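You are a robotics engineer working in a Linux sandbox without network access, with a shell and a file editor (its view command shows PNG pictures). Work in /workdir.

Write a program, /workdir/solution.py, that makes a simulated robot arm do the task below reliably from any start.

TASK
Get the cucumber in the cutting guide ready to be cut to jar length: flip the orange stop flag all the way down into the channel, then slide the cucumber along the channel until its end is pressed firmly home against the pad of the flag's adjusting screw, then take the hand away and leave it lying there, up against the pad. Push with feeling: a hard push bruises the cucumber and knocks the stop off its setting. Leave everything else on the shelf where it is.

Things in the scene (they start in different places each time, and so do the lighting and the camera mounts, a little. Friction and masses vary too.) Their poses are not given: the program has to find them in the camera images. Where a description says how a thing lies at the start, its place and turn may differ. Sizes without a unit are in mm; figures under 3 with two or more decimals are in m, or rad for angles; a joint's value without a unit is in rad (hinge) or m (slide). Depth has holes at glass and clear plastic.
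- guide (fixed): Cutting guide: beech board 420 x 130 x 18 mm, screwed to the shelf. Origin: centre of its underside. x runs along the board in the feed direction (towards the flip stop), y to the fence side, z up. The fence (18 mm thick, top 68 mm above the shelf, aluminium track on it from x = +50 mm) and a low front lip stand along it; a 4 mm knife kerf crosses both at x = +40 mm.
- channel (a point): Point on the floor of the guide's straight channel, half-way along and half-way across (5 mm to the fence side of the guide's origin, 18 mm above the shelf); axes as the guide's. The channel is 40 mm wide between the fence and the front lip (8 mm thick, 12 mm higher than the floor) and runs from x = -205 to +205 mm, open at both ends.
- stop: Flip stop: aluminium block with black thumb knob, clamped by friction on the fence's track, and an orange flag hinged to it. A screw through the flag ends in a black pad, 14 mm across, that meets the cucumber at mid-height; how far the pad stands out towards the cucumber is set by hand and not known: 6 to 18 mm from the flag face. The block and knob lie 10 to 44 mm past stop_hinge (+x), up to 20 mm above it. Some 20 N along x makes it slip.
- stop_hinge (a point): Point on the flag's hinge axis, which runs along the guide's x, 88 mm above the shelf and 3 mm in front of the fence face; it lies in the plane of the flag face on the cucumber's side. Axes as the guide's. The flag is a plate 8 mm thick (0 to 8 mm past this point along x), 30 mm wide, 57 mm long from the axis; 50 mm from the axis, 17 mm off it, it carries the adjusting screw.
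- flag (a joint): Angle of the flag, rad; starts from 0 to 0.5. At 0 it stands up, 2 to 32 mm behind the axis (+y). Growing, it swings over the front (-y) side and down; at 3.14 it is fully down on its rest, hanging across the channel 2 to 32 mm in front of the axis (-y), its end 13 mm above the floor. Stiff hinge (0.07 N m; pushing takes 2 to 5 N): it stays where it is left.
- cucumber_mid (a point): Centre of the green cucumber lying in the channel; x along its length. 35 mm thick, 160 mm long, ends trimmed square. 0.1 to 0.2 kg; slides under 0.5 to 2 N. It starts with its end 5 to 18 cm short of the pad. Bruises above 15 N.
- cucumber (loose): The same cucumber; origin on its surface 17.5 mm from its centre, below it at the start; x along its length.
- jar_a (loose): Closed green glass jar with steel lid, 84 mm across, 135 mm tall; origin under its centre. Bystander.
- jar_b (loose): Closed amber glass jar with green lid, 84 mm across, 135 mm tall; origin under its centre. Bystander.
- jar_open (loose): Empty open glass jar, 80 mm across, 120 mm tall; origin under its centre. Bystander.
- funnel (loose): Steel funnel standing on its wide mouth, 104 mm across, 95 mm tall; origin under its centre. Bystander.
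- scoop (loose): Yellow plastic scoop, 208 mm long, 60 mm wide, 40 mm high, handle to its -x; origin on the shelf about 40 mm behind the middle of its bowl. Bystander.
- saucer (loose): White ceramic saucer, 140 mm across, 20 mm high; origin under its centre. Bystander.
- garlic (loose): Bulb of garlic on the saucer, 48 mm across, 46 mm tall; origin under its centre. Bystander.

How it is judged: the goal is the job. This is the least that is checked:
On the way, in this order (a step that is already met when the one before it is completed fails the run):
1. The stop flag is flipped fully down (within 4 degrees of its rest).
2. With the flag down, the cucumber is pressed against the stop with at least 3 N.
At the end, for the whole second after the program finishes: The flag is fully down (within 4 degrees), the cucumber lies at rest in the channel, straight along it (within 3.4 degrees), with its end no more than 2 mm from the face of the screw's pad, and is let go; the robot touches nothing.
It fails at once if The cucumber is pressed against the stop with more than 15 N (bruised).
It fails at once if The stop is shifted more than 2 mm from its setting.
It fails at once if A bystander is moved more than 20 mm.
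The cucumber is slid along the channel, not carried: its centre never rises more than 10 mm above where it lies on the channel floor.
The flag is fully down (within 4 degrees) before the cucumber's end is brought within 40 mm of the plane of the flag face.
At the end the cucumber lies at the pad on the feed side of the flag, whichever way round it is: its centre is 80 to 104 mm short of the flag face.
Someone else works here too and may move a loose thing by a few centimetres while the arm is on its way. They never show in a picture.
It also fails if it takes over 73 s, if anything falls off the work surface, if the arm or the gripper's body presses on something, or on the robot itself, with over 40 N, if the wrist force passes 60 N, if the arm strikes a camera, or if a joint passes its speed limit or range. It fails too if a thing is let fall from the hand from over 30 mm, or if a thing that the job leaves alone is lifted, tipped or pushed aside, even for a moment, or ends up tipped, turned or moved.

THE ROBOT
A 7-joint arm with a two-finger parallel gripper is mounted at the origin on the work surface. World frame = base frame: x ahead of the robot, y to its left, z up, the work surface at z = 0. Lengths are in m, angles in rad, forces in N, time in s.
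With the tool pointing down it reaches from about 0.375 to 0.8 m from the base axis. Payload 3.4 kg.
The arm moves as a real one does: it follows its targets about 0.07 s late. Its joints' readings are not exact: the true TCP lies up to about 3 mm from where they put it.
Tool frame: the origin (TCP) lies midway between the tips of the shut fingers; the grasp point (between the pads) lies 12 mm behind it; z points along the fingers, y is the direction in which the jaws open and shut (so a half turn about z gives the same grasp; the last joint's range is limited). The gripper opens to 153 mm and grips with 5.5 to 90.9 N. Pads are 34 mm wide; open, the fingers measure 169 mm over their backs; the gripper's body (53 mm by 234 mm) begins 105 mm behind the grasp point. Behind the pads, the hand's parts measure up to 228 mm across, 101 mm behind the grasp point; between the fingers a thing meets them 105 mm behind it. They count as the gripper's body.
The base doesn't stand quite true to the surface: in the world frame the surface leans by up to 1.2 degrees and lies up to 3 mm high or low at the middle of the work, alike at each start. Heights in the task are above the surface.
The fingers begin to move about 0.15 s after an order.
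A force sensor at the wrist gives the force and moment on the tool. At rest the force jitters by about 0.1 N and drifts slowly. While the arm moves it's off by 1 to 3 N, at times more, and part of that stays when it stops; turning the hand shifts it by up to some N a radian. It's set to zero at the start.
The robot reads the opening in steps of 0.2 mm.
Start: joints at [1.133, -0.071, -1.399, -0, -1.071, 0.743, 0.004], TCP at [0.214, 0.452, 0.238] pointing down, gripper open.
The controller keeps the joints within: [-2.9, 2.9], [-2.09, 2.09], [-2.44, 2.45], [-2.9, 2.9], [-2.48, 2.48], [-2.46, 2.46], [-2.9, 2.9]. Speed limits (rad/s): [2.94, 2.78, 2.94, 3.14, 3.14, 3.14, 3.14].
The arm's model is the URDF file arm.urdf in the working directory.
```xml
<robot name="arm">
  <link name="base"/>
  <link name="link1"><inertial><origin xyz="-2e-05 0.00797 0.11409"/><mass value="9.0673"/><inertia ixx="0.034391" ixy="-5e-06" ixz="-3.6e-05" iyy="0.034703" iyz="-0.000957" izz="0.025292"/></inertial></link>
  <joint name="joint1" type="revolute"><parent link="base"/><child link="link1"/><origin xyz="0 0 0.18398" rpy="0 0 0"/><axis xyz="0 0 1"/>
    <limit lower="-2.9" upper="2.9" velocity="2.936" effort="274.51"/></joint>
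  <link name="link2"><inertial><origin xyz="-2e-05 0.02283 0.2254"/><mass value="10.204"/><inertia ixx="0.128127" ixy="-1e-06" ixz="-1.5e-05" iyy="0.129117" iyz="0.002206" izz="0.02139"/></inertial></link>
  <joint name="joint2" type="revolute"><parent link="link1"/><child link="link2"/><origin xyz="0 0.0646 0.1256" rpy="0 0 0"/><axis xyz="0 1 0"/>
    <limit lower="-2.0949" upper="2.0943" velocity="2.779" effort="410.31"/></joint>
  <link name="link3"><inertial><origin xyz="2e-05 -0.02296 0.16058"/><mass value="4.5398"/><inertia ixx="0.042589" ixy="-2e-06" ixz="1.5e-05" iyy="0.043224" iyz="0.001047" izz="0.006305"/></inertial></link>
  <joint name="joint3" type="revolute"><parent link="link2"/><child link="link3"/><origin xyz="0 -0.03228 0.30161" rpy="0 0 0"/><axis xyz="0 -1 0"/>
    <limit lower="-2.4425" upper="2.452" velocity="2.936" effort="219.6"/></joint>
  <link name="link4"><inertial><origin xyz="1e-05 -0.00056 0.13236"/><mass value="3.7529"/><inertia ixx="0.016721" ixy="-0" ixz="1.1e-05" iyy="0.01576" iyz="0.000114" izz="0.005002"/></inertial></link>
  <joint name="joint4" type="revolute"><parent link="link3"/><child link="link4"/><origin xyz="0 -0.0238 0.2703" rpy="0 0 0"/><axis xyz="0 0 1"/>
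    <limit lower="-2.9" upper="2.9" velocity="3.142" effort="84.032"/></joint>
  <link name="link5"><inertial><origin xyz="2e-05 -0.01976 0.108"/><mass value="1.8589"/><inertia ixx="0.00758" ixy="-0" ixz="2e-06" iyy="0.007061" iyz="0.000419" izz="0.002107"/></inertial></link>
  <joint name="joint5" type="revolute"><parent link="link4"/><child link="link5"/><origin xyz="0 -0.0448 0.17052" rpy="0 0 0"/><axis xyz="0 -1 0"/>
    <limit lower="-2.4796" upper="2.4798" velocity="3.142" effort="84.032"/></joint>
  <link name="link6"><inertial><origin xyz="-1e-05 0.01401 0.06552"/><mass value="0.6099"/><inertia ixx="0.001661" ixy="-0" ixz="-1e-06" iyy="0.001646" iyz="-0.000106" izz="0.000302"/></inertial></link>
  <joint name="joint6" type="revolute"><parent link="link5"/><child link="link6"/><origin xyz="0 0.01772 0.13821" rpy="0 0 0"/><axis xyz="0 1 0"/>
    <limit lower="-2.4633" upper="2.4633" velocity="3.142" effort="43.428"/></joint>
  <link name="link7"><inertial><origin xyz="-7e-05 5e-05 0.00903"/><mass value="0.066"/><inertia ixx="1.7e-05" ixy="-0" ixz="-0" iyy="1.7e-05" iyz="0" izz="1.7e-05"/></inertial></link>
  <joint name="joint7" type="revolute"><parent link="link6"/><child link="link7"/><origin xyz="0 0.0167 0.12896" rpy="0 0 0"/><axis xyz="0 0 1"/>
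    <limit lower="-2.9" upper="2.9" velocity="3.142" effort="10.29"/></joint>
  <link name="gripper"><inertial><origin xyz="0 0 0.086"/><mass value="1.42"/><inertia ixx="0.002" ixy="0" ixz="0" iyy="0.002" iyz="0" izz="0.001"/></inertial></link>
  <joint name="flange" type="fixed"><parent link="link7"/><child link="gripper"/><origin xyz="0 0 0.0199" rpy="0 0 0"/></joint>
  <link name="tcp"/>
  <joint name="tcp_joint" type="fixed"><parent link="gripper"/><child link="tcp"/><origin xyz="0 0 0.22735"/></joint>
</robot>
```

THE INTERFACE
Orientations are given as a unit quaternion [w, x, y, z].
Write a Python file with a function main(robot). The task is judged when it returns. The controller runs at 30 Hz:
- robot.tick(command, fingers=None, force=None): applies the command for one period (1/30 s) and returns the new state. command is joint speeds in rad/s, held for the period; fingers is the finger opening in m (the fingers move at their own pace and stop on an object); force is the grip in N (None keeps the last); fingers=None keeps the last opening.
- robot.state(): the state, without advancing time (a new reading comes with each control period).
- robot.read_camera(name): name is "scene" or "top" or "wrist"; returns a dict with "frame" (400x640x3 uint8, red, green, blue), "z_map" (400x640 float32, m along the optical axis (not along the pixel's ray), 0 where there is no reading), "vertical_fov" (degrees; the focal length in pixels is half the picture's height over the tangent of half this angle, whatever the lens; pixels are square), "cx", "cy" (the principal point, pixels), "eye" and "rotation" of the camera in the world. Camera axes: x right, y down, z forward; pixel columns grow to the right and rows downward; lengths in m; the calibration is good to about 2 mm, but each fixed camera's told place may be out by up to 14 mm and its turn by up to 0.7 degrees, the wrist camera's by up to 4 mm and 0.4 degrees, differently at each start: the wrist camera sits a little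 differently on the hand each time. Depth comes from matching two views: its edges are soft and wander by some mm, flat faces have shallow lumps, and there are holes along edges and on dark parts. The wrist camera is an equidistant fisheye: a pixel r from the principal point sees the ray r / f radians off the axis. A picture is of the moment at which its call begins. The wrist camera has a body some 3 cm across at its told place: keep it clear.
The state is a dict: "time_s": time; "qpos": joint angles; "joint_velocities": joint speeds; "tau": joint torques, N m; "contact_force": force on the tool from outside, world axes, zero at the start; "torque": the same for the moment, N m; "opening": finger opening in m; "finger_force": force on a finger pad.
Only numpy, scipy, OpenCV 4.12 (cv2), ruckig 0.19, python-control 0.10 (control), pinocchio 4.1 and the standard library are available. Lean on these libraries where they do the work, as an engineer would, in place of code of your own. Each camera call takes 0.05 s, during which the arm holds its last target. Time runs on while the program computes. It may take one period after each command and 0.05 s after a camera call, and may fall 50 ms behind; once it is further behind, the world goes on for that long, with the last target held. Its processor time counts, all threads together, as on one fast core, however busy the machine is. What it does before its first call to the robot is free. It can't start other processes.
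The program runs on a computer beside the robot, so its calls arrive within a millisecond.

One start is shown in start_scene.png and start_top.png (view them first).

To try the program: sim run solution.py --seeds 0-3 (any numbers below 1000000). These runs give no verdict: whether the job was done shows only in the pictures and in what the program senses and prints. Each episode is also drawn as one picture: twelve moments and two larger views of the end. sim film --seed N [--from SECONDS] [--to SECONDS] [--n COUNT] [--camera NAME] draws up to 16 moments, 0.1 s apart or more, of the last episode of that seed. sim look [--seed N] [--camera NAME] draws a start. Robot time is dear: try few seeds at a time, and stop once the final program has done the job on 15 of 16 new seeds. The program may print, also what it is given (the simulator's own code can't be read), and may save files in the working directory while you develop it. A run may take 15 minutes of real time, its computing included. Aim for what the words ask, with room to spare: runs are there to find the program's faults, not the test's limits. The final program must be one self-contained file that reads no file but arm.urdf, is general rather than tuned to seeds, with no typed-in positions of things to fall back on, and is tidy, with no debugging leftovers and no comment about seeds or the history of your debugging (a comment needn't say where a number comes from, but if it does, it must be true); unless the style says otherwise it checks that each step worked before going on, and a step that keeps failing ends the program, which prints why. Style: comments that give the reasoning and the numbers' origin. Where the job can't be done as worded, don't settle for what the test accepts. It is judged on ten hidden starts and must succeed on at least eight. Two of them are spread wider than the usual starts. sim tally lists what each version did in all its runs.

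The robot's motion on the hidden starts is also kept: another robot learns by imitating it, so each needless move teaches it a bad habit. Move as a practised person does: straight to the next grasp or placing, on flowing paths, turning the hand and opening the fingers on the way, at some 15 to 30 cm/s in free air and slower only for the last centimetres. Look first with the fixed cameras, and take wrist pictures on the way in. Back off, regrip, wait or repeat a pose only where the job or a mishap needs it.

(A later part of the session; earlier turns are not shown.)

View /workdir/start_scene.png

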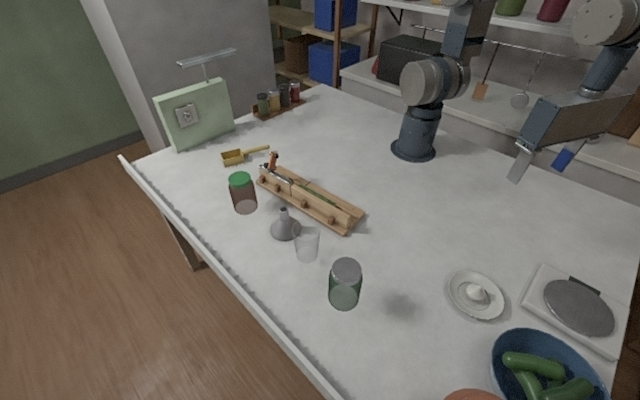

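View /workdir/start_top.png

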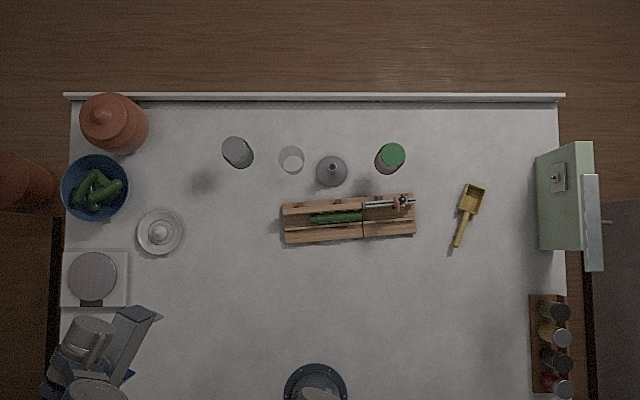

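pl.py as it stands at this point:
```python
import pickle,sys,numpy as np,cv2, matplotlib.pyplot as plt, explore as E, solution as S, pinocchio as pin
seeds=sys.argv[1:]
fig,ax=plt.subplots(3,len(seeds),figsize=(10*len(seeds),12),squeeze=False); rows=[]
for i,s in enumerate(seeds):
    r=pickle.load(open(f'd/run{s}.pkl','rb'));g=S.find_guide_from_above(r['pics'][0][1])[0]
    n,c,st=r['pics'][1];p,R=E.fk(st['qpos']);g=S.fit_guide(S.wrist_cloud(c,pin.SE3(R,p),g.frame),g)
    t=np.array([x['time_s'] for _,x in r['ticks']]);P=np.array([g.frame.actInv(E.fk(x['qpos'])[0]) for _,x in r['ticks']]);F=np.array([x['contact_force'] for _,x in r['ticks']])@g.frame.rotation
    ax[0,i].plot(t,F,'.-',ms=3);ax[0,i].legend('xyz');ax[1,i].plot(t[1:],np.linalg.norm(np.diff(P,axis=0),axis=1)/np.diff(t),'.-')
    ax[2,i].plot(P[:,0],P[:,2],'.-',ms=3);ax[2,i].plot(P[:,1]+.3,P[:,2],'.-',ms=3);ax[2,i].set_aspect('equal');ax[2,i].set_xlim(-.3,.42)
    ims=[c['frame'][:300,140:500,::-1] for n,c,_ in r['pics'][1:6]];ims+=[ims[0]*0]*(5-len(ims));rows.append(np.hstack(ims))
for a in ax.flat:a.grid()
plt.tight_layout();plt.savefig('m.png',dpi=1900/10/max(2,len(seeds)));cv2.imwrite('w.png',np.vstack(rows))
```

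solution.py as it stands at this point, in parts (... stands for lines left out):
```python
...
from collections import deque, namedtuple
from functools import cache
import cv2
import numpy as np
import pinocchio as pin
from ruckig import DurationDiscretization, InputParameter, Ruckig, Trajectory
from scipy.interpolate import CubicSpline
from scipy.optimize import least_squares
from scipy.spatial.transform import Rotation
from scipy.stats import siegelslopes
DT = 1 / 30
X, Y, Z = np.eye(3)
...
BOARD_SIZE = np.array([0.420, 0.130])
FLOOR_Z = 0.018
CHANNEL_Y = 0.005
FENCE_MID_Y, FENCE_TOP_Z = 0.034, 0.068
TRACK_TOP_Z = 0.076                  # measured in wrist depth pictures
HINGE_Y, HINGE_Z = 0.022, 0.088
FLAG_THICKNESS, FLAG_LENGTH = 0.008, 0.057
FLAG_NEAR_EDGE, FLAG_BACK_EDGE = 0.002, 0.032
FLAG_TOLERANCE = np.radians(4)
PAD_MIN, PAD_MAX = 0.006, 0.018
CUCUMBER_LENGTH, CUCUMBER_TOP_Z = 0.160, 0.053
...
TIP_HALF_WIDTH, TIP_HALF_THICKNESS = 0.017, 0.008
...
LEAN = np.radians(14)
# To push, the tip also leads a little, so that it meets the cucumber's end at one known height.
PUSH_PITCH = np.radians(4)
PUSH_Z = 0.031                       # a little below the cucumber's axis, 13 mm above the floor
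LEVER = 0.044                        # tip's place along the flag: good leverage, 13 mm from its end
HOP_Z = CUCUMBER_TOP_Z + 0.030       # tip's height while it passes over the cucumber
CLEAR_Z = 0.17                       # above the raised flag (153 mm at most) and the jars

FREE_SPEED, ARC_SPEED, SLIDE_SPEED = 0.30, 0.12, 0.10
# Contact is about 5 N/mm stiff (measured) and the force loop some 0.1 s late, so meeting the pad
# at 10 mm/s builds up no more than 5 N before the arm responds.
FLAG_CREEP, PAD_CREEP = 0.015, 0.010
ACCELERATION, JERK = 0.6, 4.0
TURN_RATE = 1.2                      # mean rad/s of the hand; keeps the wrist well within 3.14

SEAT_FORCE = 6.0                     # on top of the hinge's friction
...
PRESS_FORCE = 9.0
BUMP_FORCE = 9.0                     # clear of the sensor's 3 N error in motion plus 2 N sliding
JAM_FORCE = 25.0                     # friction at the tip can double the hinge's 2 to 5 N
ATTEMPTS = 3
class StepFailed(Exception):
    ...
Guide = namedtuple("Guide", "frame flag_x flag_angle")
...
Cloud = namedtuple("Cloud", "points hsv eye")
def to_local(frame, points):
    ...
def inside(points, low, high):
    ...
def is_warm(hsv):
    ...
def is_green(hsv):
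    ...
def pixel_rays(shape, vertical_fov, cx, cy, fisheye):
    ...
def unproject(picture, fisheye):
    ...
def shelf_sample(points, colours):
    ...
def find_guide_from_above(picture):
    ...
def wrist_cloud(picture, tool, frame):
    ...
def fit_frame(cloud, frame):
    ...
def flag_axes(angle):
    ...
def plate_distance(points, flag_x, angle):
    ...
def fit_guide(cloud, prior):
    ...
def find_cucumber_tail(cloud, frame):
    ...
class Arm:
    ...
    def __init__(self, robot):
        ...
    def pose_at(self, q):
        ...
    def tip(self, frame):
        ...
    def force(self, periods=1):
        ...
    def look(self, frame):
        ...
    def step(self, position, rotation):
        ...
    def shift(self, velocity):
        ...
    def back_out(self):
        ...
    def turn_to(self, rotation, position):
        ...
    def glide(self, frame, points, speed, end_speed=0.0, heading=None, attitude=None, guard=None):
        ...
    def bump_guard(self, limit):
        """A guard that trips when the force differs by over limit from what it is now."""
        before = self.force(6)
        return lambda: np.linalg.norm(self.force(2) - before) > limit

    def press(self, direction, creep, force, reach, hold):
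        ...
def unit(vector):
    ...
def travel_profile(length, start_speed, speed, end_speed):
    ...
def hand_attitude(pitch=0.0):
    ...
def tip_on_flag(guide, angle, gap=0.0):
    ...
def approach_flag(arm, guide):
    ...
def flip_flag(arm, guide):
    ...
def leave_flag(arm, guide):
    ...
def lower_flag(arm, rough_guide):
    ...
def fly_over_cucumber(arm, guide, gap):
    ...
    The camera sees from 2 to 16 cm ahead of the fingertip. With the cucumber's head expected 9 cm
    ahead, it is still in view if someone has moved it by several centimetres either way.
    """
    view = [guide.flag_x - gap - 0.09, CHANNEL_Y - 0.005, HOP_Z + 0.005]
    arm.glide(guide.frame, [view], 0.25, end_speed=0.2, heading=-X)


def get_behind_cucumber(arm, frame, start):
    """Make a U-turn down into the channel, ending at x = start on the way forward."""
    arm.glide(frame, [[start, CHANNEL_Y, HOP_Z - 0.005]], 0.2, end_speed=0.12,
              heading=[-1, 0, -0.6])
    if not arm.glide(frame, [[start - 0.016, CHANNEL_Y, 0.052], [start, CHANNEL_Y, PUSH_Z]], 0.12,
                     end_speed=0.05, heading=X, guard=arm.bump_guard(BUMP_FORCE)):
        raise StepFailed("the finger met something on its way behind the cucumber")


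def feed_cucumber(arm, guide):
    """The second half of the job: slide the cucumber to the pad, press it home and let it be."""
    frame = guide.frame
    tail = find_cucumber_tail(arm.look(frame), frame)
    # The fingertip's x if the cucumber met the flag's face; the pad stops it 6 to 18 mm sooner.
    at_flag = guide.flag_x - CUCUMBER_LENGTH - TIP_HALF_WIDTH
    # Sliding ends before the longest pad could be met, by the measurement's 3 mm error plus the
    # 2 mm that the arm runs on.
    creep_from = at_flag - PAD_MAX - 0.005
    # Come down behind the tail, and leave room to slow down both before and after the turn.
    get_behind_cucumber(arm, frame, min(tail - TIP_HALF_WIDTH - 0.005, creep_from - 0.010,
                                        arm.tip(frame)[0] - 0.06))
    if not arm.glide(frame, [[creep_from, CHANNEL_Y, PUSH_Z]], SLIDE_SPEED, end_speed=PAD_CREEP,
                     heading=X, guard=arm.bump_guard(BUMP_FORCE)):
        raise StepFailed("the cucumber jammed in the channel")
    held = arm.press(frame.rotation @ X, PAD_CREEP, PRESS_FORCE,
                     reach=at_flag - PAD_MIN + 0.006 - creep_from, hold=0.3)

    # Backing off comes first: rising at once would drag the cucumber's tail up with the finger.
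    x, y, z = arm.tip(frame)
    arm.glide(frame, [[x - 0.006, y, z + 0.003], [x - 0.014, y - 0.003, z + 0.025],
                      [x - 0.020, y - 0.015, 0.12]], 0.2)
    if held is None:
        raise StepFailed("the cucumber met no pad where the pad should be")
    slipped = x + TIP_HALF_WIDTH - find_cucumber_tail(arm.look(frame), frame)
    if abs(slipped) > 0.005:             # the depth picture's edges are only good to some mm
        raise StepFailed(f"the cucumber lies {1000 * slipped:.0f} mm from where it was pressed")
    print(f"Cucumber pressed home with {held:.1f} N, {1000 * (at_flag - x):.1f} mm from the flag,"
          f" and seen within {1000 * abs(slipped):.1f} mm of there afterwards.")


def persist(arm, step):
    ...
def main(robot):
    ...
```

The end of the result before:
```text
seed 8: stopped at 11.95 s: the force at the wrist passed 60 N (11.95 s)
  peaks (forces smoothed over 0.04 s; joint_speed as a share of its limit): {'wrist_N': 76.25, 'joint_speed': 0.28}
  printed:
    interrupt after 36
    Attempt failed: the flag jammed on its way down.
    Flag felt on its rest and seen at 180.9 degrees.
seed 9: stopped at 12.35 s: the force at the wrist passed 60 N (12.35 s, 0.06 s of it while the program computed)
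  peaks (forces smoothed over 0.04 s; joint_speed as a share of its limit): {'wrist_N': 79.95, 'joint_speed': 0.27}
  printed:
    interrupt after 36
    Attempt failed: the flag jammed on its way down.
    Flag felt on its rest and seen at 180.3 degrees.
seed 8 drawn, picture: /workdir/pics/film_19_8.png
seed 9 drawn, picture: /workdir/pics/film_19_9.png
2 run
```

```bash
cd /workdir; cat > ed8.py <<'E'
s=open('solution.py').read()
a=s.index('def get_behind_cucumber');b=s.index('def feed_cucumber')
s=s[:a]+'''def get_behind_cucumber(arm, frame, start):
    """Make a U-turn down into the channel, ending at x = start on the way forward.

    The last 3 cm down are slow, so that if the cucumber should lie under the finger after all,
    the guard acts before the force grows large.
    """
    guard = arm.bump_guard(BUMP_FORCE)
    above = [[start + 0.004, CHANNEL_Y, HOP_Z - 0.005],
             [start - 0.012, CHANNEL_Y, CUCUMBER_TOP_Z + 0.009]]
    below = [[start - 0.012, CHANNEL_Y, PUSH_Z + 0.010], [start, CHANNEL_Y, PUSH_Z]]
    if not (arm.glide(frame, above, 0.2, end_speed=ENTRY_SPEED, heading=[-0.3, 0, -1], guard=guard)
            and arm.glide(frame, below, ENTRY_SPEED, end_speed=ENTRY_SPEED, heading=X,
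                          guard=guard)):
        raise StepFailed("the finger met something on its way behind the cucumber")


'''+s[b:]
s=s.replace("FREE_SPEED, ARC_SPEED, SLIDE_SPEED = 0.30, 0.12, 0.10","FREE_SPEED, ARC_SPEED, ENTRY_SPEED, SLIDE_SPEED = 0.30, 0.12, 0.05, 0.10")
s=s.replace("self.force(2) - before","self.force() - before")
open('solution.py','w').write(s)
f=open('fault.py').read()
open('fault.py','w').write(s+f[f.index('\n\n_bg = '):].replace("22 if int(self.target.translation[0] * 1e4) % 2 else 36","22"))
E
python3 ed8.py; cat > t4.py <<'E'
import pickle,numpy as np, solution as S, pinocchio as pin, explore as E
for s in range(2,8):
    r=pickle.load(open(f'd/run{s}.pkl','rb'));g0,gap=S.find_guide_from_above(r['pics'][0][1])
    cl=lambda k,fr:S.wrist_cloud(r['pics'][k][1],pin.SE3(*E.fk(r['pics'][k][2]['qpos'])[::-1]),fr)
    g=S.fit_guide(cl(1,g0.frame),g0);tail=S.find_cucumber_tail(cl(3,g.frame),g.frame)
    t=np.array([x['time_s'] for _,x in r['ticks']]);F=np.array([x['contact_force'] for _,x in r['ticks']])
    out=[]
    for k,T in((1,.8),(3,1.9)):
        i=np.searchsorted(t,r['pics'][k][2]['time_s'])+1;out.append(np.linalg.norm(F[i:i+int(T*30)]-F[i-6:i].mean(0),axis=1).max().round(1))
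    print(s,round(gap,4),round(g.flag_x-tail-.16,4),round(g.flag_angle,2),out)
E
python3 t4.py; sim run fault.py --seeds 8-9
```

```text
2 0.172 0.1725 0.37 [np.float64(3.2), np.float64(3.6)]
3 0.1433 0.1419 0.22 [np.float64(3.4), np.float64(3.7)]
4 0.1632 0.1606 0.19 [np.float64(3.6), np.float64(2.7)]
5 0.1516 0.1495 0.22 [np.float64(3.0), np.float64(3.4)]
6 0.159 0.1653 0.33 [np.float64(2.7), np.float64(2.4)]
7 0.098 0.0946 0.41 [np.float64(2.6), np.float64(3.2)]
seed 8: ran (20.62 s)
  peaks (forces smoothed over 0.04 s; joint_speed as a share of its limit): {'wrist_N': 45.39, 'joint_speed': 0.28}
  printed:
    interrupt after 22
    Attempt failed: the flag jammed on its way down.
    Flag felt on its rest and seen at 181.5 degrees.
    Attempt failed: the finger met something on its way behind the cucumber.
    Cucumber pressed home with 8.0 N, 11.8 mm from the flag, and seen within 0.3 mm of there afterwards.
seed 9: ran (19.32 s)
  peaks (forces smoothed over 0.04 s; joint_speed as a share of its limit): {'wrist_N': 42.6, 'joint_speed': 0.27}
  printed:
    interrupt after 22
    Attempt failed: the flag jammed on its way down.
    Flag felt on its rest and seen at 181.1 degrees.
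    Attempt failed: the finger met something on its way behind the cucumber.
    Cucumber pressed home with 7.9 N, 18.8 mm from the flag, and seen within 0.8 mm of there afterwards.
seed 8 drawn, picture: /workdir/pics/film_21_8.png
seed 9 drawn, picture: /workdir/pics/film_21_9.png
2 run
```

```bash
cd /workdir; sed -i 's/reach=at_flag - PAD_MIN + 0.006 - creep_from/reach=at_flag - PAD_MIN + 0.009 - creep_from/; /^FENCE_MID_Y/d' solution.py; cat solution.py; awk 'length>100' solution.py; python3 -m pyflakes solution.py
```

```text
"""Flip the stop flag of the cutting guide down and slide the cucumber up to its pad.

The shut fingers serve as one stiff finger for both steps:
  1. the top camera finds the guide roughly, and a wrist picture on the way in finds it exactly;
  2. the fingertip follows the flag's back edge round the hinge and feels for the flag's rest;
  3. it goes behind the cucumber, slides it along and presses it home under force control.

Lengths are in m, angles in rad, forces in N. Sizes are those of the task description unless a
comment says otherwise. Places are in the guide's frame (x feed, y to the fence, z up).
"""
from collections import deque, namedtuple
from functools import cache

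import cv2
import numpy as np
import pinocchio as pin
from ruckig import DurationDiscretization, InputParameter, Ruckig, Trajectory
from scipy.interpolate import CubicSpline
from scipy.optimize import least_squares
from scipy.spatial.transform import Rotation
from scipy.stats import siegelslopes

DT = 1 / 30
X, Y, Z = np.eye(3)

# Guide, stop and cucumber.
BOARD_SIZE = np.array([0.420, 0.130])
FLOOR_Z = 0.018
CHANNEL_Y = 0.005
TRACK_TOP_Z = 0.076                  # measured in wrist depth pictures
HINGE_Y, HINGE_Z = 0.022, 0.088
FLAG_THICKNESS, FLAG_LENGTH = 0.008, 0.057
FLAG_NEAR_EDGE, FLAG_BACK_EDGE = 0.002, 0.032
FLAG_TOLERANCE = np.radians(4)
PAD_MIN, PAD_MAX = 0.006, 0.018
CUCUMBER_LENGTH, CUCUMBER_TOP_Z = 0.160, 0.053

# The shut fingertips: 34 mm wide pads, and 169 - 153 = 16 mm over their backs.
TIP_HALF_WIDTH, TIP_HALF_THICKNESS = 0.017, 0.008

# The hand leans towards the front of the guide. Then only the tip meets the hanging flag (the
# finger's shank would press next to the hinge, without leverage), and the far end of the gripper's
# body passes 3 cm higher over the 135 mm jars behind the fence.
LEAN = np.radians(14)
# To push, the tip also leads a little, so that it meets the cucumber's end at one known height.
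PUSH_PITCH = np.radians(4)
PUSH_Z = 0.031                       # a little below the cucumber's axis, 13 mm above the floor
LEVER = 0.044                        # tip's place along the flag: good leverage, 13 mm from its end
HOP_Z = CUCUMBER_TOP_Z + 0.030       # tip's height while it passes over the cucumber
CLEAR_Z = 0.17                       # above the raised flag (153 mm at most) and the jars

FREE_SPEED, ARC_SPEED, ENTRY_SPEED, SLIDE_SPEED = 0.30, 0.12, 0.05, 0.10
# Contact is about 5 N/mm stiff (measured) and the force loop some 0.1 s late, so meeting the pad
# at 10 mm/s builds up no more than 5 N before the arm responds.
FLAG_CREEP, PAD_CREEP = 0.015, 0.010
ACCELERATION, JERK = 0.6, 4.0
TURN_RATE = 1.2                      # mean rad/s of the hand; keeps the wrist well within 3.14

SEAT_FORCE = 6.0                     # on top of the hinge's friction
# The finger holds 80 to 100 % of this, and the channel's friction may take up to 2 N of it. That
# leaves 5 to 9 N on the pad, well between the 3 N needed and the 15 N that bruise.
PRESS_FORCE = 9.0
BUMP_FORCE = 9.0                     # clear of the sensor's 3 N error in motion plus 2 N sliding
JAM_FORCE = 25.0                     # friction at the tip can double the hinge's 2 to 5 N
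ATTEMPTS = 3


class StepFailed(Exception):
    """A step did not do what it should; the message says what was sensed."""


# ---------------------------------------------------------------------------------- perception

# frame: the guide's pose; flag_x: plane of the flag's face; flag_angle: the hinge's angle.
Guide = namedtuple("Guide", "frame flag_x flag_angle")
# World points of one picture, their OpenCV hue (0..180), saturation and value, and the viewpoint.
Cloud = namedtuple("Cloud", "points hsv eye")


def to_local(frame, points):
    """An image or a list of world points, in the given frame."""
    local = cv2.transform(points.reshape(1, -1, 3), frame.inverse().homogeneous[:3])
    return local.reshape(points.shape)


def inside(points, low, high):
    return cv2.inRange(points.reshape(1, -1, 3), low, high).reshape(points.shape[:-1]) > 0


def is_warm(hsv):
    """Beech (hue 11 to 17, saturation 55 and up in the pictures) and the redder flag."""
    return ((hsv[..., 0] < 23) | (hsv[..., 0] > 172)) & (hsv[..., 1] > 32)


def is_green(hsv):
    return (hsv[..., 0] > 32) & (hsv[..., 0] < 85) & (hsv[..., 1] > 32)


@cache
def pixel_rays(shape, vertical_fov, cx, cy, fisheye):
    """Each pixel's ray in camera axes, scaled to a depth of 1."""
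    focal = np.float32(shape[0] / 2 / np.tan(np.radians(vertical_fov) / 2))
    rows, cols = np.indices(shape, np.float32)
    u, v = (cols - cx) / focal, (rows - cy) / focal
    if fisheye:
        off_axis = np.sqrt(u * u + v * v) + 1e-6
        stretch = np.tan(off_axis) / off_axis
        u, v = u * stretch, v * stretch
    return cv2.merge([u, v, np.ones_like(u)])


def unproject(picture, fisheye):
    """The image of world points; a pixel without depth lands on the camera, out of harm's way."""
    depth = picture["z_map"]
    rays = pixel_rays(depth.shape, *(float(picture[k]) for k in ("vertical_fov", "cx", "cy")),
                      fisheye)
    rotation = Rotation.from_quat(np.roll(picture["rotation"], -1)).as_matrix()
    return cv2.transform(rays * cv2.merge([depth] * 3), np.c_[rotation, picture["eye"]])


def shelf_sample(points, colours):
    """The shelf's height, and the colour gains that make it grey and so undo the light's tint."""
    heights, colours = points[::8, ::8, 2], colours[::8, ::8]
    shelf = np.abs(heights) < 0.025
    if shelf.sum() < 100:
        raise StepFailed("the camera does not show the shelf")
    grey = np.median(colours[shelf], axis=0)
    return np.median(heights[shelf]), np.diag(grey.mean() / grey)


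def find_guide_from_above(picture):
    """The guide, and the gap from the cucumber to the flag.

    The guide is the board-sized wooden patch. Its place is only good to 2 cm, the fixed camera's
    own error, which cancels in the gap.
    """
    points = unproject(picture, fisheye=False)
    level, gains = shelf_sample(points, picture["frame"])
    points[..., 2] -= level
    hsv = cv2.cvtColor(cv2.transform(cv2.blur(picture["frame"], (3, 3)), gains), cv2.COLOR_RGB2HSV)
    wood = is_warm(hsv) & (points[..., 2] > -0.02) & (points[..., 2] < 0.10)
    # Closing bridges the kerf and the track, which would cut the board into pieces.
    patches = cv2.morphologyEx(wood.astype(np.uint8), cv2.MORPH_CLOSE, np.ones((5, 5), np.uint8))
    count, labels, stats, _ = cv2.connectedComponentsWithStats(patches)
    boxes = [cv2.minAreaRect(points[(labels == k) & wood][:, :2].copy())
             for k in range(1, count) if stats[k, cv2.CC_STAT_AREA] > 1000]
    misfits = [np.abs(np.sort(box[1])[::-1] - BOARD_SIZE).max() for box in boxes]
    if not boxes or min(misfits) > 0.07:
        raise StepFailed("the top camera shows no board of the guide's size")
    centre, sides, degrees = boxes[int(np.argmin(misfits))]
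    yaw = np.radians(degrees + (90 if sides[0] < sides[1] else 0))
    frame = pin.SE3(pin.exp3(yaw * Z), np.array([*centre, 0.0]))

    local = to_local(frame, points)
    high = local[inside(local, (-0.215, -0.06, 0.058), (0.215, 0.06, 0.17))]
    flag = high[high[:, 2] > 0.11]       # only the standing flag reaches above the stop's knob
    if len(flag) < 5:
        raise StepFailed("the top camera shows no raised flag on the guide")
    flag_x = float(np.median(flag[:, 0]))
    if np.median(high[:, 1]) < 0:        # most high points are the fence, which is on the +y side
        frame = frame * pin.SE3(pin.exp3(np.pi * Z), np.zeros(3))
        flag_x = -flag_x
        local = to_local(frame, points)
    cucumber = local[inside(local, (-0.30, -0.02, 0.03), (flag_x, 0.03, 0.07)) & is_green(hsv)]
    if len(cucumber) < 50:
        raise StepFailed("the top camera shows no cucumber in the channel")
    head = np.mean(np.percentile(cucumber[:, 0], [5, 95])) + CUCUMBER_LENGTH / 2
    flag_x -= FLAG_THICKNESS / 2
    return Guide(frame, flag_x, 0.0), flag_x - head


def wrist_cloud(picture, tool, frame):
    """What a wrist picture shows of the guide at frame, corrected for the camera's mount.

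    The shut fingers are in every picture and their place on the hand is known. The shift that
    puts their image there takes out the mount's error (up to 4 mm) along and across the channel.
    """
    points = unproject(picture, fisheye=True)
    on_hand = to_local(tool, points)
    fingers = on_hand[inside(on_hand, (-0.028, -0.02, -0.06), (-0.005, 0.02, -0.02))]
    if len(fingers) < 100:
        raise StepFailed("the wrist camera does not show the shut fingers")
    shift = tool.rotation @ [np.median(fingers[:, 0]) + TIP_HALF_WIDTH,
                             np.mean(np.percentile(fingers[:, 1], [10, 90])), 0.0]
    keep = (inside(to_local(frame, points), (-0.30, -0.11, -0.03), (0.26, 0.10, 0.17))
            & ~inside(on_hand, (-0.04, -0.13, -0.3), (0.04, 0.13, 0.008)))
    if keep.sum() < 2000:
        raise StepFailed("the wrist camera does not show the guide")
    keep = np.flatnonzero(keep)
    colours = picture["frame"].reshape(-1, 3).take(keep, axis=0)[None]
    gains = shelf_sample(points, picture["frame"])[1]
    hsv = cv2.cvtColor(cv2.transform(colours, gains), cv2.COLOR_RGB2HSV)[0]
    return Cloud(points.reshape(-1, 3).take(keep, axis=0) - shift, hsv, picture["eye"] - shift)


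def fit_frame(cloud, frame):
    """Refine the guide's pose: height and tilt from the board's top, y and yaw from its edge.

    The place along x is left alone: the flag and the cucumber are each measured along it.
    """
    wood = cloud.points[is_warm(cloud.hsv)]
    if len(wood) < 2000:
        raise StepFailed("the wrist camera shows too little of the board")
    sample = to_local(frame, wood[::10])
    design, heights = np.c_[sample[:, :2], np.ones(len(sample))], sample[:, 2] - FLOOR_Z
    plane = np.zeros(3)
    for band in (0.02, 0.008, 0.004, 0.002, 0.002):      # narrowing sheds the fence and the lip
        keep = np.abs(heights - design @ plane) < band
        plane = np.linalg.lstsq(design[keep], heights[keep], rcond=None)[0]
    frame = frame * pin.SE3(pin.exp3(np.array([plane[1], -plane[0], 0.0])), plane[2] * Z)

    # Depth wanders at edges but colour does not, so each wood pixel is slid along its ray on to
    # the board's plane. The foremost one in each centimetre of x then lies on the front edge.
    local, eye = to_local(frame, wood), frame.actInv(cloud.eye)
    local = local[inside(local, (-0.18, -0.10, 0.002), (0.18, -0.035, FLOOR_Z + 0.005))]
    flat = eye + (local - eye) * ((eye[2] - FLOOR_Z) / (eye[2] - local[:, 2:]))
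    slices = np.round(flat[:, 0], 2)
    xs = np.unique(slices)
    if len(xs) < 8:
        raise StepFailed("the wrist camera shows too little of the board's front edge")
    ys = np.array([flat[slices == x, 1].min() for x in xs]) + BOARD_SIZE[1] / 2
    slope, side = siegelslopes(ys, xs)
    if np.median(np.abs(ys - side - slope * xs)) > 0.002:
        raise StepFailed("the board's front edge does not look straight")
    return frame * pin.SE3(pin.exp3(np.arctan(slope) * Z), side * Y)


def flag_axes(angle):
    """Unit vectors along the flag's length and across its width, towards its back edge."""
    return (np.array([0.0, -np.sin(angle), np.cos(angle)]),
            np.array([0.0, np.cos(angle), np.sin(angle)]))


def plate_distance(points, flag_x, angle):
    """Signed distance of points from the surface of the flag's plate."""
    along, across = flag_axes(angle)
    offset = points - [flag_x, HINGE_Y, HINGE_Z]
    on_flag = np.c_[offset[:, 0], offset @ along, offset @ across]
    # The plate also reaches some 8 mm the other way from the axis (seen in wrist pictures).
    low = np.array([0.0, -0.008, FLAG_NEAR_EDGE])
    high = np.array([FLAG_THICKNESS, FLAG_LENGTH, FLAG_BACK_EDGE])
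    beyond = np.maximum(low - on_flag, on_flag - high)
    return np.linalg.norm(np.maximum(beyond, 0), axis=1) + np.minimum(beyond.max(axis=1), 0)


def fit_guide(cloud, prior):
    """The guide's pose and the flag's place and angle, from a wrist picture."""
    frame = fit_frame(cloud, prior.frame)
    local = to_local(frame, cloud.points)
    # The flag's colour is only a little redder than the beech's, so it must also be where no wood
    # is: above the track, or above the lip's height in front of the fence.
    free = (local[:, 2] > TRACK_TOP_Z + 0.005) | ((local[:, 2] > 0.036) & (local[:, 1] < 0.019))
    near = inside(local, (prior.flag_x - 0.035, -0.05, 0), (prior.flag_x + 0.04, 0.062, 0.16))
    warm = is_warm(cloud.hsv)
    hue = (cloud.hsv[:, 0].astype(int) + 10) % 180       # shifted so that red does not wrap round
    flag = local[free & near & warm & (hue < np.median(hue[warm]))]
    if len(flag) < 60:
        raise StepFailed("the wrist camera does not show the flag")
    flag = flag[::len(flag) // 400 + 1]
    flag_x = np.median(flag[:, 0]) - FLAG_THICKNESS / 4
    angle = min(np.arange(0, 3.2, 0.2),
                key=lambda a: np.minimum(np.abs(plate_distance(flag, flag_x, a)), 0.006).sum())
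    fit = least_squares(lambda p: plate_distance(flag, *p), [flag_x, angle], loss="cauchy",
                        f_scale=0.001, x_scale=[0.001, 0.02], max_nfev=15)
    if np.mean(np.abs(fit.fun) < 0.003) < 0.4:
        raise StepFailed("the orange thing on the guide does not fit the flag's shape")
    return Guide(frame, *fit.x)


def find_cucumber_tail(cloud, frame):
    """x of the cucumber's end that is away from the stop.

    The picture's border or the hand may hide an end; an end is really seen if the bare floor (or
    the shelf, past the channel's mouth) shows just beyond it.
    """
    local = to_local(frame, cloud.points)
    strip = np.abs(local[:, 1] - CHANNEL_Y) < 0.010
    local, green = local[strip], is_green(cloud.hsv[strip])
    back = local[green & (np.abs(local[:, 2] - CUCUMBER_TOP_Z + 0.002) < 0.007), 0]
    if len(back) < 100:
        raise StepFailed("the wrist camera shows no cucumber in the channel")
    tail, head = np.percentile(back, [0.3, 99.7])
    bare = local[~green & (local[:, 2] < FLOOR_Z + 0.005), 0]
    if np.sum((bare < tail) & (bare > tail - 0.03)) > 30:
        return tail
    if np.sum((bare > head) & (bare < head + 0.03)) > 30:
        return head - CUCUMBER_LENGTH
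    raise StepFailed("neither end of the cucumber is in view")


# -------------------------------------------------------------------------------------- motion

class Arm:
    """Moves the fingertip along smooth paths, carrying its speed from each into the next."""

    def __init__(self, robot):
        self.robot = robot
        self.model = pin.buildModelFromUrdf("arm.urdf")
        self.data = self.model.createData()
        self.tcp = self.model.getFrameId("tcp")
        self.state = robot.state()
        self.q = np.array(self.state["qpos"])        # the joint target, which the arm trails
        self.target = self.pose_at(self.q)
        self.velocity = np.zeros(3)
        self.forces = deque([np.array(self.state["contact_force"])], maxlen=6)

    def pose_at(self, q):
        pin.framesForwardKinematics(self.model, self.data, q)
        return self.data.oMf[self.tcp].copy()

    def tip(self, frame):
        """Where the joint readings put the fingertip, in the given frame."""
        return frame.actInv(self.pose_at(np.array(self.state["qpos"])).translation)

    def force(self, periods=1):
        """The mean force on the tool over the last periods."""
        return np.mean(list(self.forces)[-periods:], axis=0)

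    def look(self, frame):
        tool = self.pose_at(np.array(self.robot.state()["qpos"]))
        return wrist_cloud(self.robot.read_camera("wrist"), tool, frame)

    def step(self, position, rotation):
        """One control period towards a pose, sparing the joints that are nearest their limits."""
        q = self.q.copy()
        for _ in range(3):
            pose = self.pose_at(q)
            error = np.r_[position - pose.translation, pin.log3(rotation @ pose.rotation.T)]
            jacobian = pin.computeFrameJacobian(self.model, self.data, q, self.tcp,
                                                pin.LOCAL_WORLD_ALIGNED)
            weighted = jacobian * (1 - (q / self.model.upperPositionLimit) ** 2)
            q += weighted.T @ np.linalg.solve(weighted @ jacobian.T + 1e-5 * np.eye(6), error)
        speeds = (q - self.q) / DT
        if (np.any(np.abs(speeds) > 0.9 * self.model.velocityLimit)
                or np.any(np.abs(q) > self.model.upperPositionLimit - 0.03)):
            raise StepFailed("the path leads to a joint's limit")
        self.state = self.robot.tick(speeds, fingers=0.0)
        self.forces.append(np.array(self.state["contact_force"]))
        self.velocity = (position - self.target.translation) / DT
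        self.q, self.target = q, pin.SE3(rotation, position)

    def shift(self, velocity):
        self.step(self.target.translation + velocity * DT, self.target.rotation)

    def back_out(self):
        """Stop, and draw the fingers out along their own axis to above the flag and the jars."""
        while np.linalg.norm(self.velocity) > 0.03:
            self.shift(0.6 * self.velocity)
        self.velocity = np.zeros(3)
        rise = CLEAR_Z - self.target.translation[2]
        if rise > 0.005:
            self.glide(self.target.copy(), [-rise * Z], 0.15)

    def turn_to(self, rotation, position):
        """Rotation vector to a hand attitude, the way round that keeps the last joint in range."""
        turn = pin.log3(rotation @ self.target.rotation.T)
        here = self.target.translation
        swing = np.arctan2(position[1], position[0]) - np.arctan2(here[1], here[0])
        if abs(self.q[-1] + swing - turn[2]) > np.pi and abs(turn[2]) > np.pi / 2:
            turn *= 1 - 2 * np.pi / np.linalg.norm(turn)
        return turn

    def glide(self, frame, points, speed, end_speed=0.0, heading=None, attitude=None, guard=None):
        """Follow a spline through points of a frame, turning the hand to attitude on the way.

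        It ends at end_speed in the direction heading. guard() is asked each period; if it says
        so the move stops at once and glide returns False.
        """
        knots = np.vstack([self.target.translation] + [frame.act(np.array(p)) for p in points])
        chords = np.r_[0, np.cumsum(np.linalg.norm(np.diff(knots, axis=0), axis=1))]
        speed_now = np.linalg.norm(self.velocity)
        start = (1, self.velocity / speed_now) if speed_now > 0.02 else "natural"
        end = "natural" if heading is None else (1, frame.rotation @ unit(heading))
        spline = CubicSpline(chords, knots, bc_type=(start, end))
        samples = np.linspace(0, chords[-1], 300)
        arc = np.r_[0, np.cumsum(np.linalg.norm(np.diff(spline(samples), axis=0), axis=1))]

        rotation = self.target.rotation.copy()
        turn = np.zeros(3)
        if attitude is not None:
            turn = self.turn_to(frame.rotation @ attitude, knots[-1])
        speed = min(speed, arc[-1] * TURN_RATE / (np.linalg.norm(turn) + 1e-9))
        end_speed = min(end_speed, speed, np.sqrt(speed_now ** 2 + ACCELERATION * arc[-1] / 2))
        distances = travel_profile(arc[-1], speed_now, speed, end_speed)
        for k, distance in enumerate(distances, 1):
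            done = k / len(distances)
            self.step(spline(np.interp(distance, arc, samples)),
                      pin.exp3(turn * done ** 2 * (3 - 2 * done)) @ rotation)
            if guard is not None and guard():
                # The target runs some mm ahead of the arm: take it back so the push ends here.
                self.step(self.tip(pin.SE3.Identity()), self.target.rotation)
                self.velocity = np.zeros(3)
                return False
        self.velocity = unit(spline(chords[-1], 1)) * end_speed
        return True

    def bump_guard(self, limit):
        """A guard that trips when the force differs by over limit from what it is now."""
        before = self.force(6)
        return lambda: np.linalg.norm(self.force() - before) > limit

    def press(self, direction, creep, force, reach, hold):
        """Creep along direction until the resistance has grown by force, and hold that a while.

        The sensor's offset changes with every fast move, so the zero is taken afresh while
        creeping. Returns the force that was held, or None if nothing resisted within reach.
        """
        start = self.target.translation.copy()
        for _ in range(3):               # lets the jolt of slowing down leave the force signal
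            self.shift(direction * creep)
        zero = self.force(3)
        held = []
        for _ in range(round((reach / creep + 3.0) / DT)):
            load = (zero - self.force()) @ direction
            held = held + [load] if load > 0.8 * force else []
            if len(held) * DT >= hold:
                return np.mean(held)
            if (self.target.translation - start) @ direction > reach:
                break
            # The speed falls in proportion as the load builds up, and reverses past the goal.
            self.shift(direction * creep * np.clip(1 - load / force, -1, 1))
        return None


def unit(vector):
    return np.asarray(vector, float) / np.linalg.norm(vector)


def travel_profile(length, start_speed, speed, end_speed):
    """Distance covered after each period of a jerk-limited move."""
    request = InputParameter(1)
    request.current_position, request.target_position = [0.0], [length]
    request.current_velocity, request.target_velocity = [start_speed], [end_speed]
    request.max_velocity, request.max_acceleration = [speed], [ACCELERATION]
    request.max_jerk = [JERK]
    request.duration_discretization = DurationDiscretization.Discrete
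    profile = Trajectory(1)
    Ruckig(1, DT).calculate(request, profile)
    return [profile.at_time(k * DT)[0][0] for k in range(1, round(profile.duration / DT) + 1)]


def hand_attitude(pitch=0.0):
    """Fingers down, their narrow side across the channel, the wrist camera on the stop's side."""
    return pin.exp3(LEAN * X) @ pin.exp3(-pitch * Y) @ np.diag([-1.0, 1.0, -1.0])


# ---------------------------------------------------------------------------------------- steps

def tip_on_flag(guide, angle, gap=0.0):
    """Where the TCP is when a corner of the fingertip is gap behind the flag's back edge."""
    along, across = flag_axes(angle)
    # The corner stands out by the tip's half thickness times |cos|; hypot rounds off the kink
    # where the contact passes from the tip's front corner to its rear one.
    corner = TIP_HALF_THICKNESS * min(1.0, np.hypot(np.cos(angle - LEAN), 0.25))
    hinge = np.array([guide.flag_x + FLAG_THICKNESS / 2, HINGE_Y, HINGE_Z])
    return hinge + LEVER * along + (FLAG_BACK_EDGE + corner + gap) * across


def approach_flag(arm, guide):
    """Fly towards the flag and measure it in passing, 5 cm above its top."""
    view = [guide.flag_x - 0.075, 0.050, 0.20]
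    arm.glide(guide.frame, [view], FREE_SPEED, end_speed=0.15, heading=[1, 0.15, -0.3],
              attitude=hand_attitude())
    return fit_guide(arm.look(guide.frame), guide)


def flip_flag(arm, guide):
    """Sweep the flag round its hinge and press it on to its rest."""
    frame, angle = guide.frame, np.clip(guide.flag_angle, 0, np.pi)
    behind = tip_on_flag(guide, angle, gap=0.010)
    # The back edge of a flag that is already half-way down faces the front: come from above.
    over = [[behind[0], behind[1], CLEAR_Z]] if angle > np.pi / 2 else []
    if not arm.glide(frame, over + [behind], 0.18, heading=[0.3, 0, -1],
                     guard=arm.bump_guard(BUMP_FORCE)):
        raise StepFailed("the finger met something on its way behind the flag")

    # The last 7 mm, more than the measurement's error, are left to feel. They are along the way
    # the edge itself moves: the force that way is the hinge's resistance alone, whatever the
    # friction at the tip, so a rise in it is the rest.
    tangent = unit([0, LEVER, -FLAG_BACK_EDGE])
    sweep = [tip_on_flag(guide, a) for a in np.arange(angle, np.pi - 0.35, 0.25)]
    sweep.append(tip_on_flag(guide, np.pi) - 0.007 * tangent)
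    if not arm.glide(frame, sweep, ARC_SPEED, end_speed=FLAG_CREEP, heading=tangent,
                     guard=arm.bump_guard(JAM_FORCE)):
        raise StepFailed("the flag jammed on its way down")
    if arm.press(frame.rotation @ tangent, FLAG_CREEP, SEAT_FORCE, reach=0.017, hold=0.1) is None:
        raise StepFailed("the flag did not come up against its rest")


def leave_flag(arm, guide):
    """Set off towards the cucumber, and check in passing that the flag is down."""
    x, y, z = arm.tip(guide.frame)
    arm.glide(guide.frame, [[x - 0.008, y - 0.008, z + 0.012], [x - 0.085, -0.015, HOP_Z]],
              0.2, end_speed=0.2, heading=[-1, 0.1, 0.1], attitude=hand_attitude(PUSH_PITCH))
    angle = fit_guide(arm.look(guide.frame), guide).flag_angle
    if angle < np.pi - FLAG_TOLERANCE:
        raise StepFailed(f"the flag is {np.degrees(np.pi - angle):.0f} degrees short of its rest")
    print(f"Flag felt on its rest and seen at {np.degrees(angle):.1f} degrees.")


def lower_flag(arm, rough_guide):
    """The first half of the job. Returns the guide as measured from close by."""
    guide = approach_flag(arm, rough_guide)
    flip_flag(arm, guide)
    leave_flag(arm, guide)
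    return guide


def fly_over_cucumber(arm, guide, gap):
    """Head for the cucumber's tail, as far as the place for a last look at where it lies now.

    The camera sees from 2 to 16 cm ahead of the fingertip. With the cucumber's head expected 9 cm
    ahead, it is still in view if someone has moved it by several centimetres either way.
    """
    view = [guide.flag_x - gap - 0.09, CHANNEL_Y - 0.005, HOP_Z + 0.005]
    arm.glide(guide.frame, [view], 0.25, end_speed=0.2, heading=-X)


def get_behind_cucumber(arm, frame, start):
    """Make a U-turn down into the channel, ending at x = start on the way forward.

    The last 3 cm down are slow, so that if the cucumber should lie under the finger after all,
    the guard acts before the force grows large.
    """
    guard = arm.bump_guard(BUMP_FORCE)
    above = [[start + 0.004, CHANNEL_Y, HOP_Z - 0.005],
             [start - 0.012, CHANNEL_Y, CUCUMBER_TOP_Z + 0.009]]
    below = [[start - 0.012, CHANNEL_Y, PUSH_Z + 0.010], [start, CHANNEL_Y, PUSH_Z]]
    if not (arm.glide(frame, above, 0.2, end_speed=ENTRY_SPEED, heading=[-0.3, 0, -1], guard=guard)
            and arm.glide(frame, below, ENTRY_SPEED, end_speed=ENTRY_SPEED, heading=X,
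                          guard=guard)):
        raise StepFailed("the finger met something on its way behind the cucumber")


def feed_cucumber(arm, guide):
    """The second half of the job: slide the cucumber to the pad, press it home and let it be."""
    frame = guide.frame
    tail = find_cucumber_tail(arm.look(frame), frame)
    # The fingertip's x if the cucumber met the flag's face; the pad stops it 6 to 18 mm sooner.
    at_flag = guide.flag_x - CUCUMBER_LENGTH - TIP_HALF_WIDTH
    # Sliding ends before the longest pad could be met, by the measurement's 3 mm error plus the
    # 2 mm that the arm runs on.
    creep_from = at_flag - PAD_MAX - 0.005
    # Come down behind the tail, and leave room to slow down both before and after the turn.
    get_behind_cucumber(arm, frame, min(tail - TIP_HALF_WIDTH - 0.005, creep_from - 0.010,
                                        arm.tip(frame)[0] - 0.06))
    if not arm.glide(frame, [[creep_from, CHANNEL_Y, PUSH_Z]], SLIDE_SPEED, end_speed=PAD_CREEP,
                     heading=X, guard=arm.bump_guard(BUMP_FORCE)):
        raise StepFailed("the cucumber jammed in the channel")
    held = arm.press(frame.rotation @ X, PAD_CREEP, PRESS_FORCE,
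                     reach=at_flag - PAD_MIN + 0.009 - creep_from, hold=0.3)

    # Backing off comes first: rising at once would drag the cucumber's tail up with the finger.
    x, y, z = arm.tip(frame)
    arm.glide(frame, [[x - 0.006, y, z + 0.003], [x - 0.014, y - 0.003, z + 0.025],
                      [x - 0.020, y - 0.015, 0.12]], 0.2)
    if held is None:
        raise StepFailed("the cucumber met no pad where the pad should be")
    slipped = x + TIP_HALF_WIDTH - find_cucumber_tail(arm.look(frame), frame)
    if abs(slipped) > 0.005:             # the depth picture's edges are only good to some mm
        raise StepFailed(f"the cucumber lies {1000 * slipped:.0f} mm from where it was pressed")
    print(f"Cucumber pressed home with {held:.1f} N, {1000 * (at_flag - x):.1f} mm from the flag,"
          f" and seen within {1000 * abs(slipped):.1f} mm of there afterwards.")


def persist(arm, step):
    """Do a step; after a failure, back out and try it afresh, a few times at most."""
    for _ in range(ATTEMPTS):
        try:
            return step()
        except StepFailed as failure:
            print(f"Attempt failed: {failure}.")
            arm.back_out()
    raise StepFailed(f"the same step failed {ATTEMPTS} times")


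def main(robot):
    arm = Arm(robot)
    try:
        rough_guide, gap = persist(arm, lambda: find_guide_from_above(robot.read_camera("top")))
        guide = persist(arm, lambda: lower_flag(arm, rough_guide))
        fly_over_cucumber(arm, guide, gap)
        persist(arm, lambda: feed_cucumber(arm, guide))
    except StepFailed as failure:
        print(f"Stopped: {failure}.")
```

```bash
cd /workdir; python3 - <<'E'
s=open('solution.py').read()
a="""by the measurement's 3 mm error plus the
    # 2 mm that the arm runs on.
    creep_from = at_flag - PAD_MAX - 0.005"""
assert a in s
s=s.replace(a,"""allowing 4 mm for the measurement's error
    # and 2 mm for the arm running on.
    creep_from = at_flag - PAD_MAX - 0.006""")
open('solution.py','w').write(s)
E
sim run solution.py --seeds 100-107
```

```text
seed 100: ran (14.18 s)
  peaks (forces smoothed over 0.04 s; joint_speed as a share of its limit): {'wrist_N': 12.21, 'joint_speed': 0.34}
  printed:
    Flag felt on its rest and seen at 180.7 degrees.
    Cucumber pressed home with 7.7 N, 15.9 mm from the flag, and seen within 0.0 mm of there afterwards.
seed 101: ran (13.97 s, 0.09 s of it while the program computed)
  peaks (forces smoothed over 0.04 s; joint_speed as a share of its limit): {'wrist_N': 12.14, 'joint_speed': 0.31}
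  printed:
    Flag felt on its rest and seen at 181.3 degrees.
    Cucumber pressed home with 7.9 N, 18.4 mm from the flag, and seen within 0.6 mm of there afterwards.
seed 102: ran (20.75 s)
  peaks (forces smoothed over 0.04 s; joint_speed as a share of its limit): {'wrist_N': 12.01, 'joint_speed': 0.38}
  printed:
    Attempt failed: the flag is 12 degrees short of its rest.
    Attempt failed: the flag is 15 degrees short of its rest.
    Attempt failed: the flag is 18 degrees short of its rest.
    Stopped: the same step failed 3 times.
seed 103: ran (14.82 s)
  peaks (forces smoothed over 0.04 s; joint_speed as a share of its limit): {'wrist_N': 12.36, 'joint_speed': 0.25}
  printed:
    Flag felt on its rest and seen at 182.7 degrees.
    Cucumber pressed home with 7.7 N, 10.1 mm from the flag, and seen within 0.2 mm of there afterwards.
seed 104: ran (14.45 s)
  peaks (forces smoothed over 0.04 s; joint_speed as a share of its limit): {'wrist_N': 12.47, 'joint_speed': 0.37}
  printed:
    Flag felt on its rest and seen at 180.9 degrees.
    Cucumber pressed home with 7.7 N, 15.8 mm from the flag, and seen within 0.5 mm of there afterwards.
seed 105: ran (19.78 s)
  peaks (forces smoothed over 0.04 s; joint_speed as a share of its limit): {'wrist_N': 13.44, 'joint_speed': 0.36}
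  printed:
    Attempt failed: the flag is 10 degrees short of its rest.
    Flag felt on its rest and seen at 182.1 degrees.
    Cucumber pressed home with 7.9 N, 18.9 mm from the flag, and seen within 0.1 mm of there afterwards.
seed 106: ran (16.22 s)
  peaks (forces smoothed over 0.04 s; joint_speed as a share of its limit): {'wrist_N': 13.01, 'joint_speed': 0.25}
  printed:
    Flag felt on its rest and seen at 181.0 degrees.
    Cucumber pressed home with 7.9 N, 10.9 mm from the flag, and seen within 0.5 mm of there afterwards.
seed 107: ran (18.78 s)
  peaks (forces smoothed over 0.04 s; joint_speed as a share of its limit): {'wrist_N': 12.95, 'joint_speed': 0.29}
  printed:
    Attempt failed: the flag is 14 degrees short of its rest.
    Flag felt on its rest and seen at 181.0 degrees.
    Cucumber pressed home with 8.0 N, 14.1 mm from the flag, and seen within 0.6 mm of there afterwards.
seed 100 drawn, picture: /workdir/pics/film_29_100.png
seed 101 drawn, picture: /workdir/pics/film_29_101.png
seed 102 drawn, picture: /workdir/pics/film_29_102.png
seed 103 drawn, picture: /workdir/pics/film_29_103.png
seed 104 drawn, picture: /workdir/pics/film_29_104.png
seed 105 drawn, picture: /workdir/pics/film_29_105.png
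seed 106 drawn, picture: /workdir/pics/film_29_106.png
seed 107 drawn, picture: /workdir/pics/film_29_107.png
8 run
```

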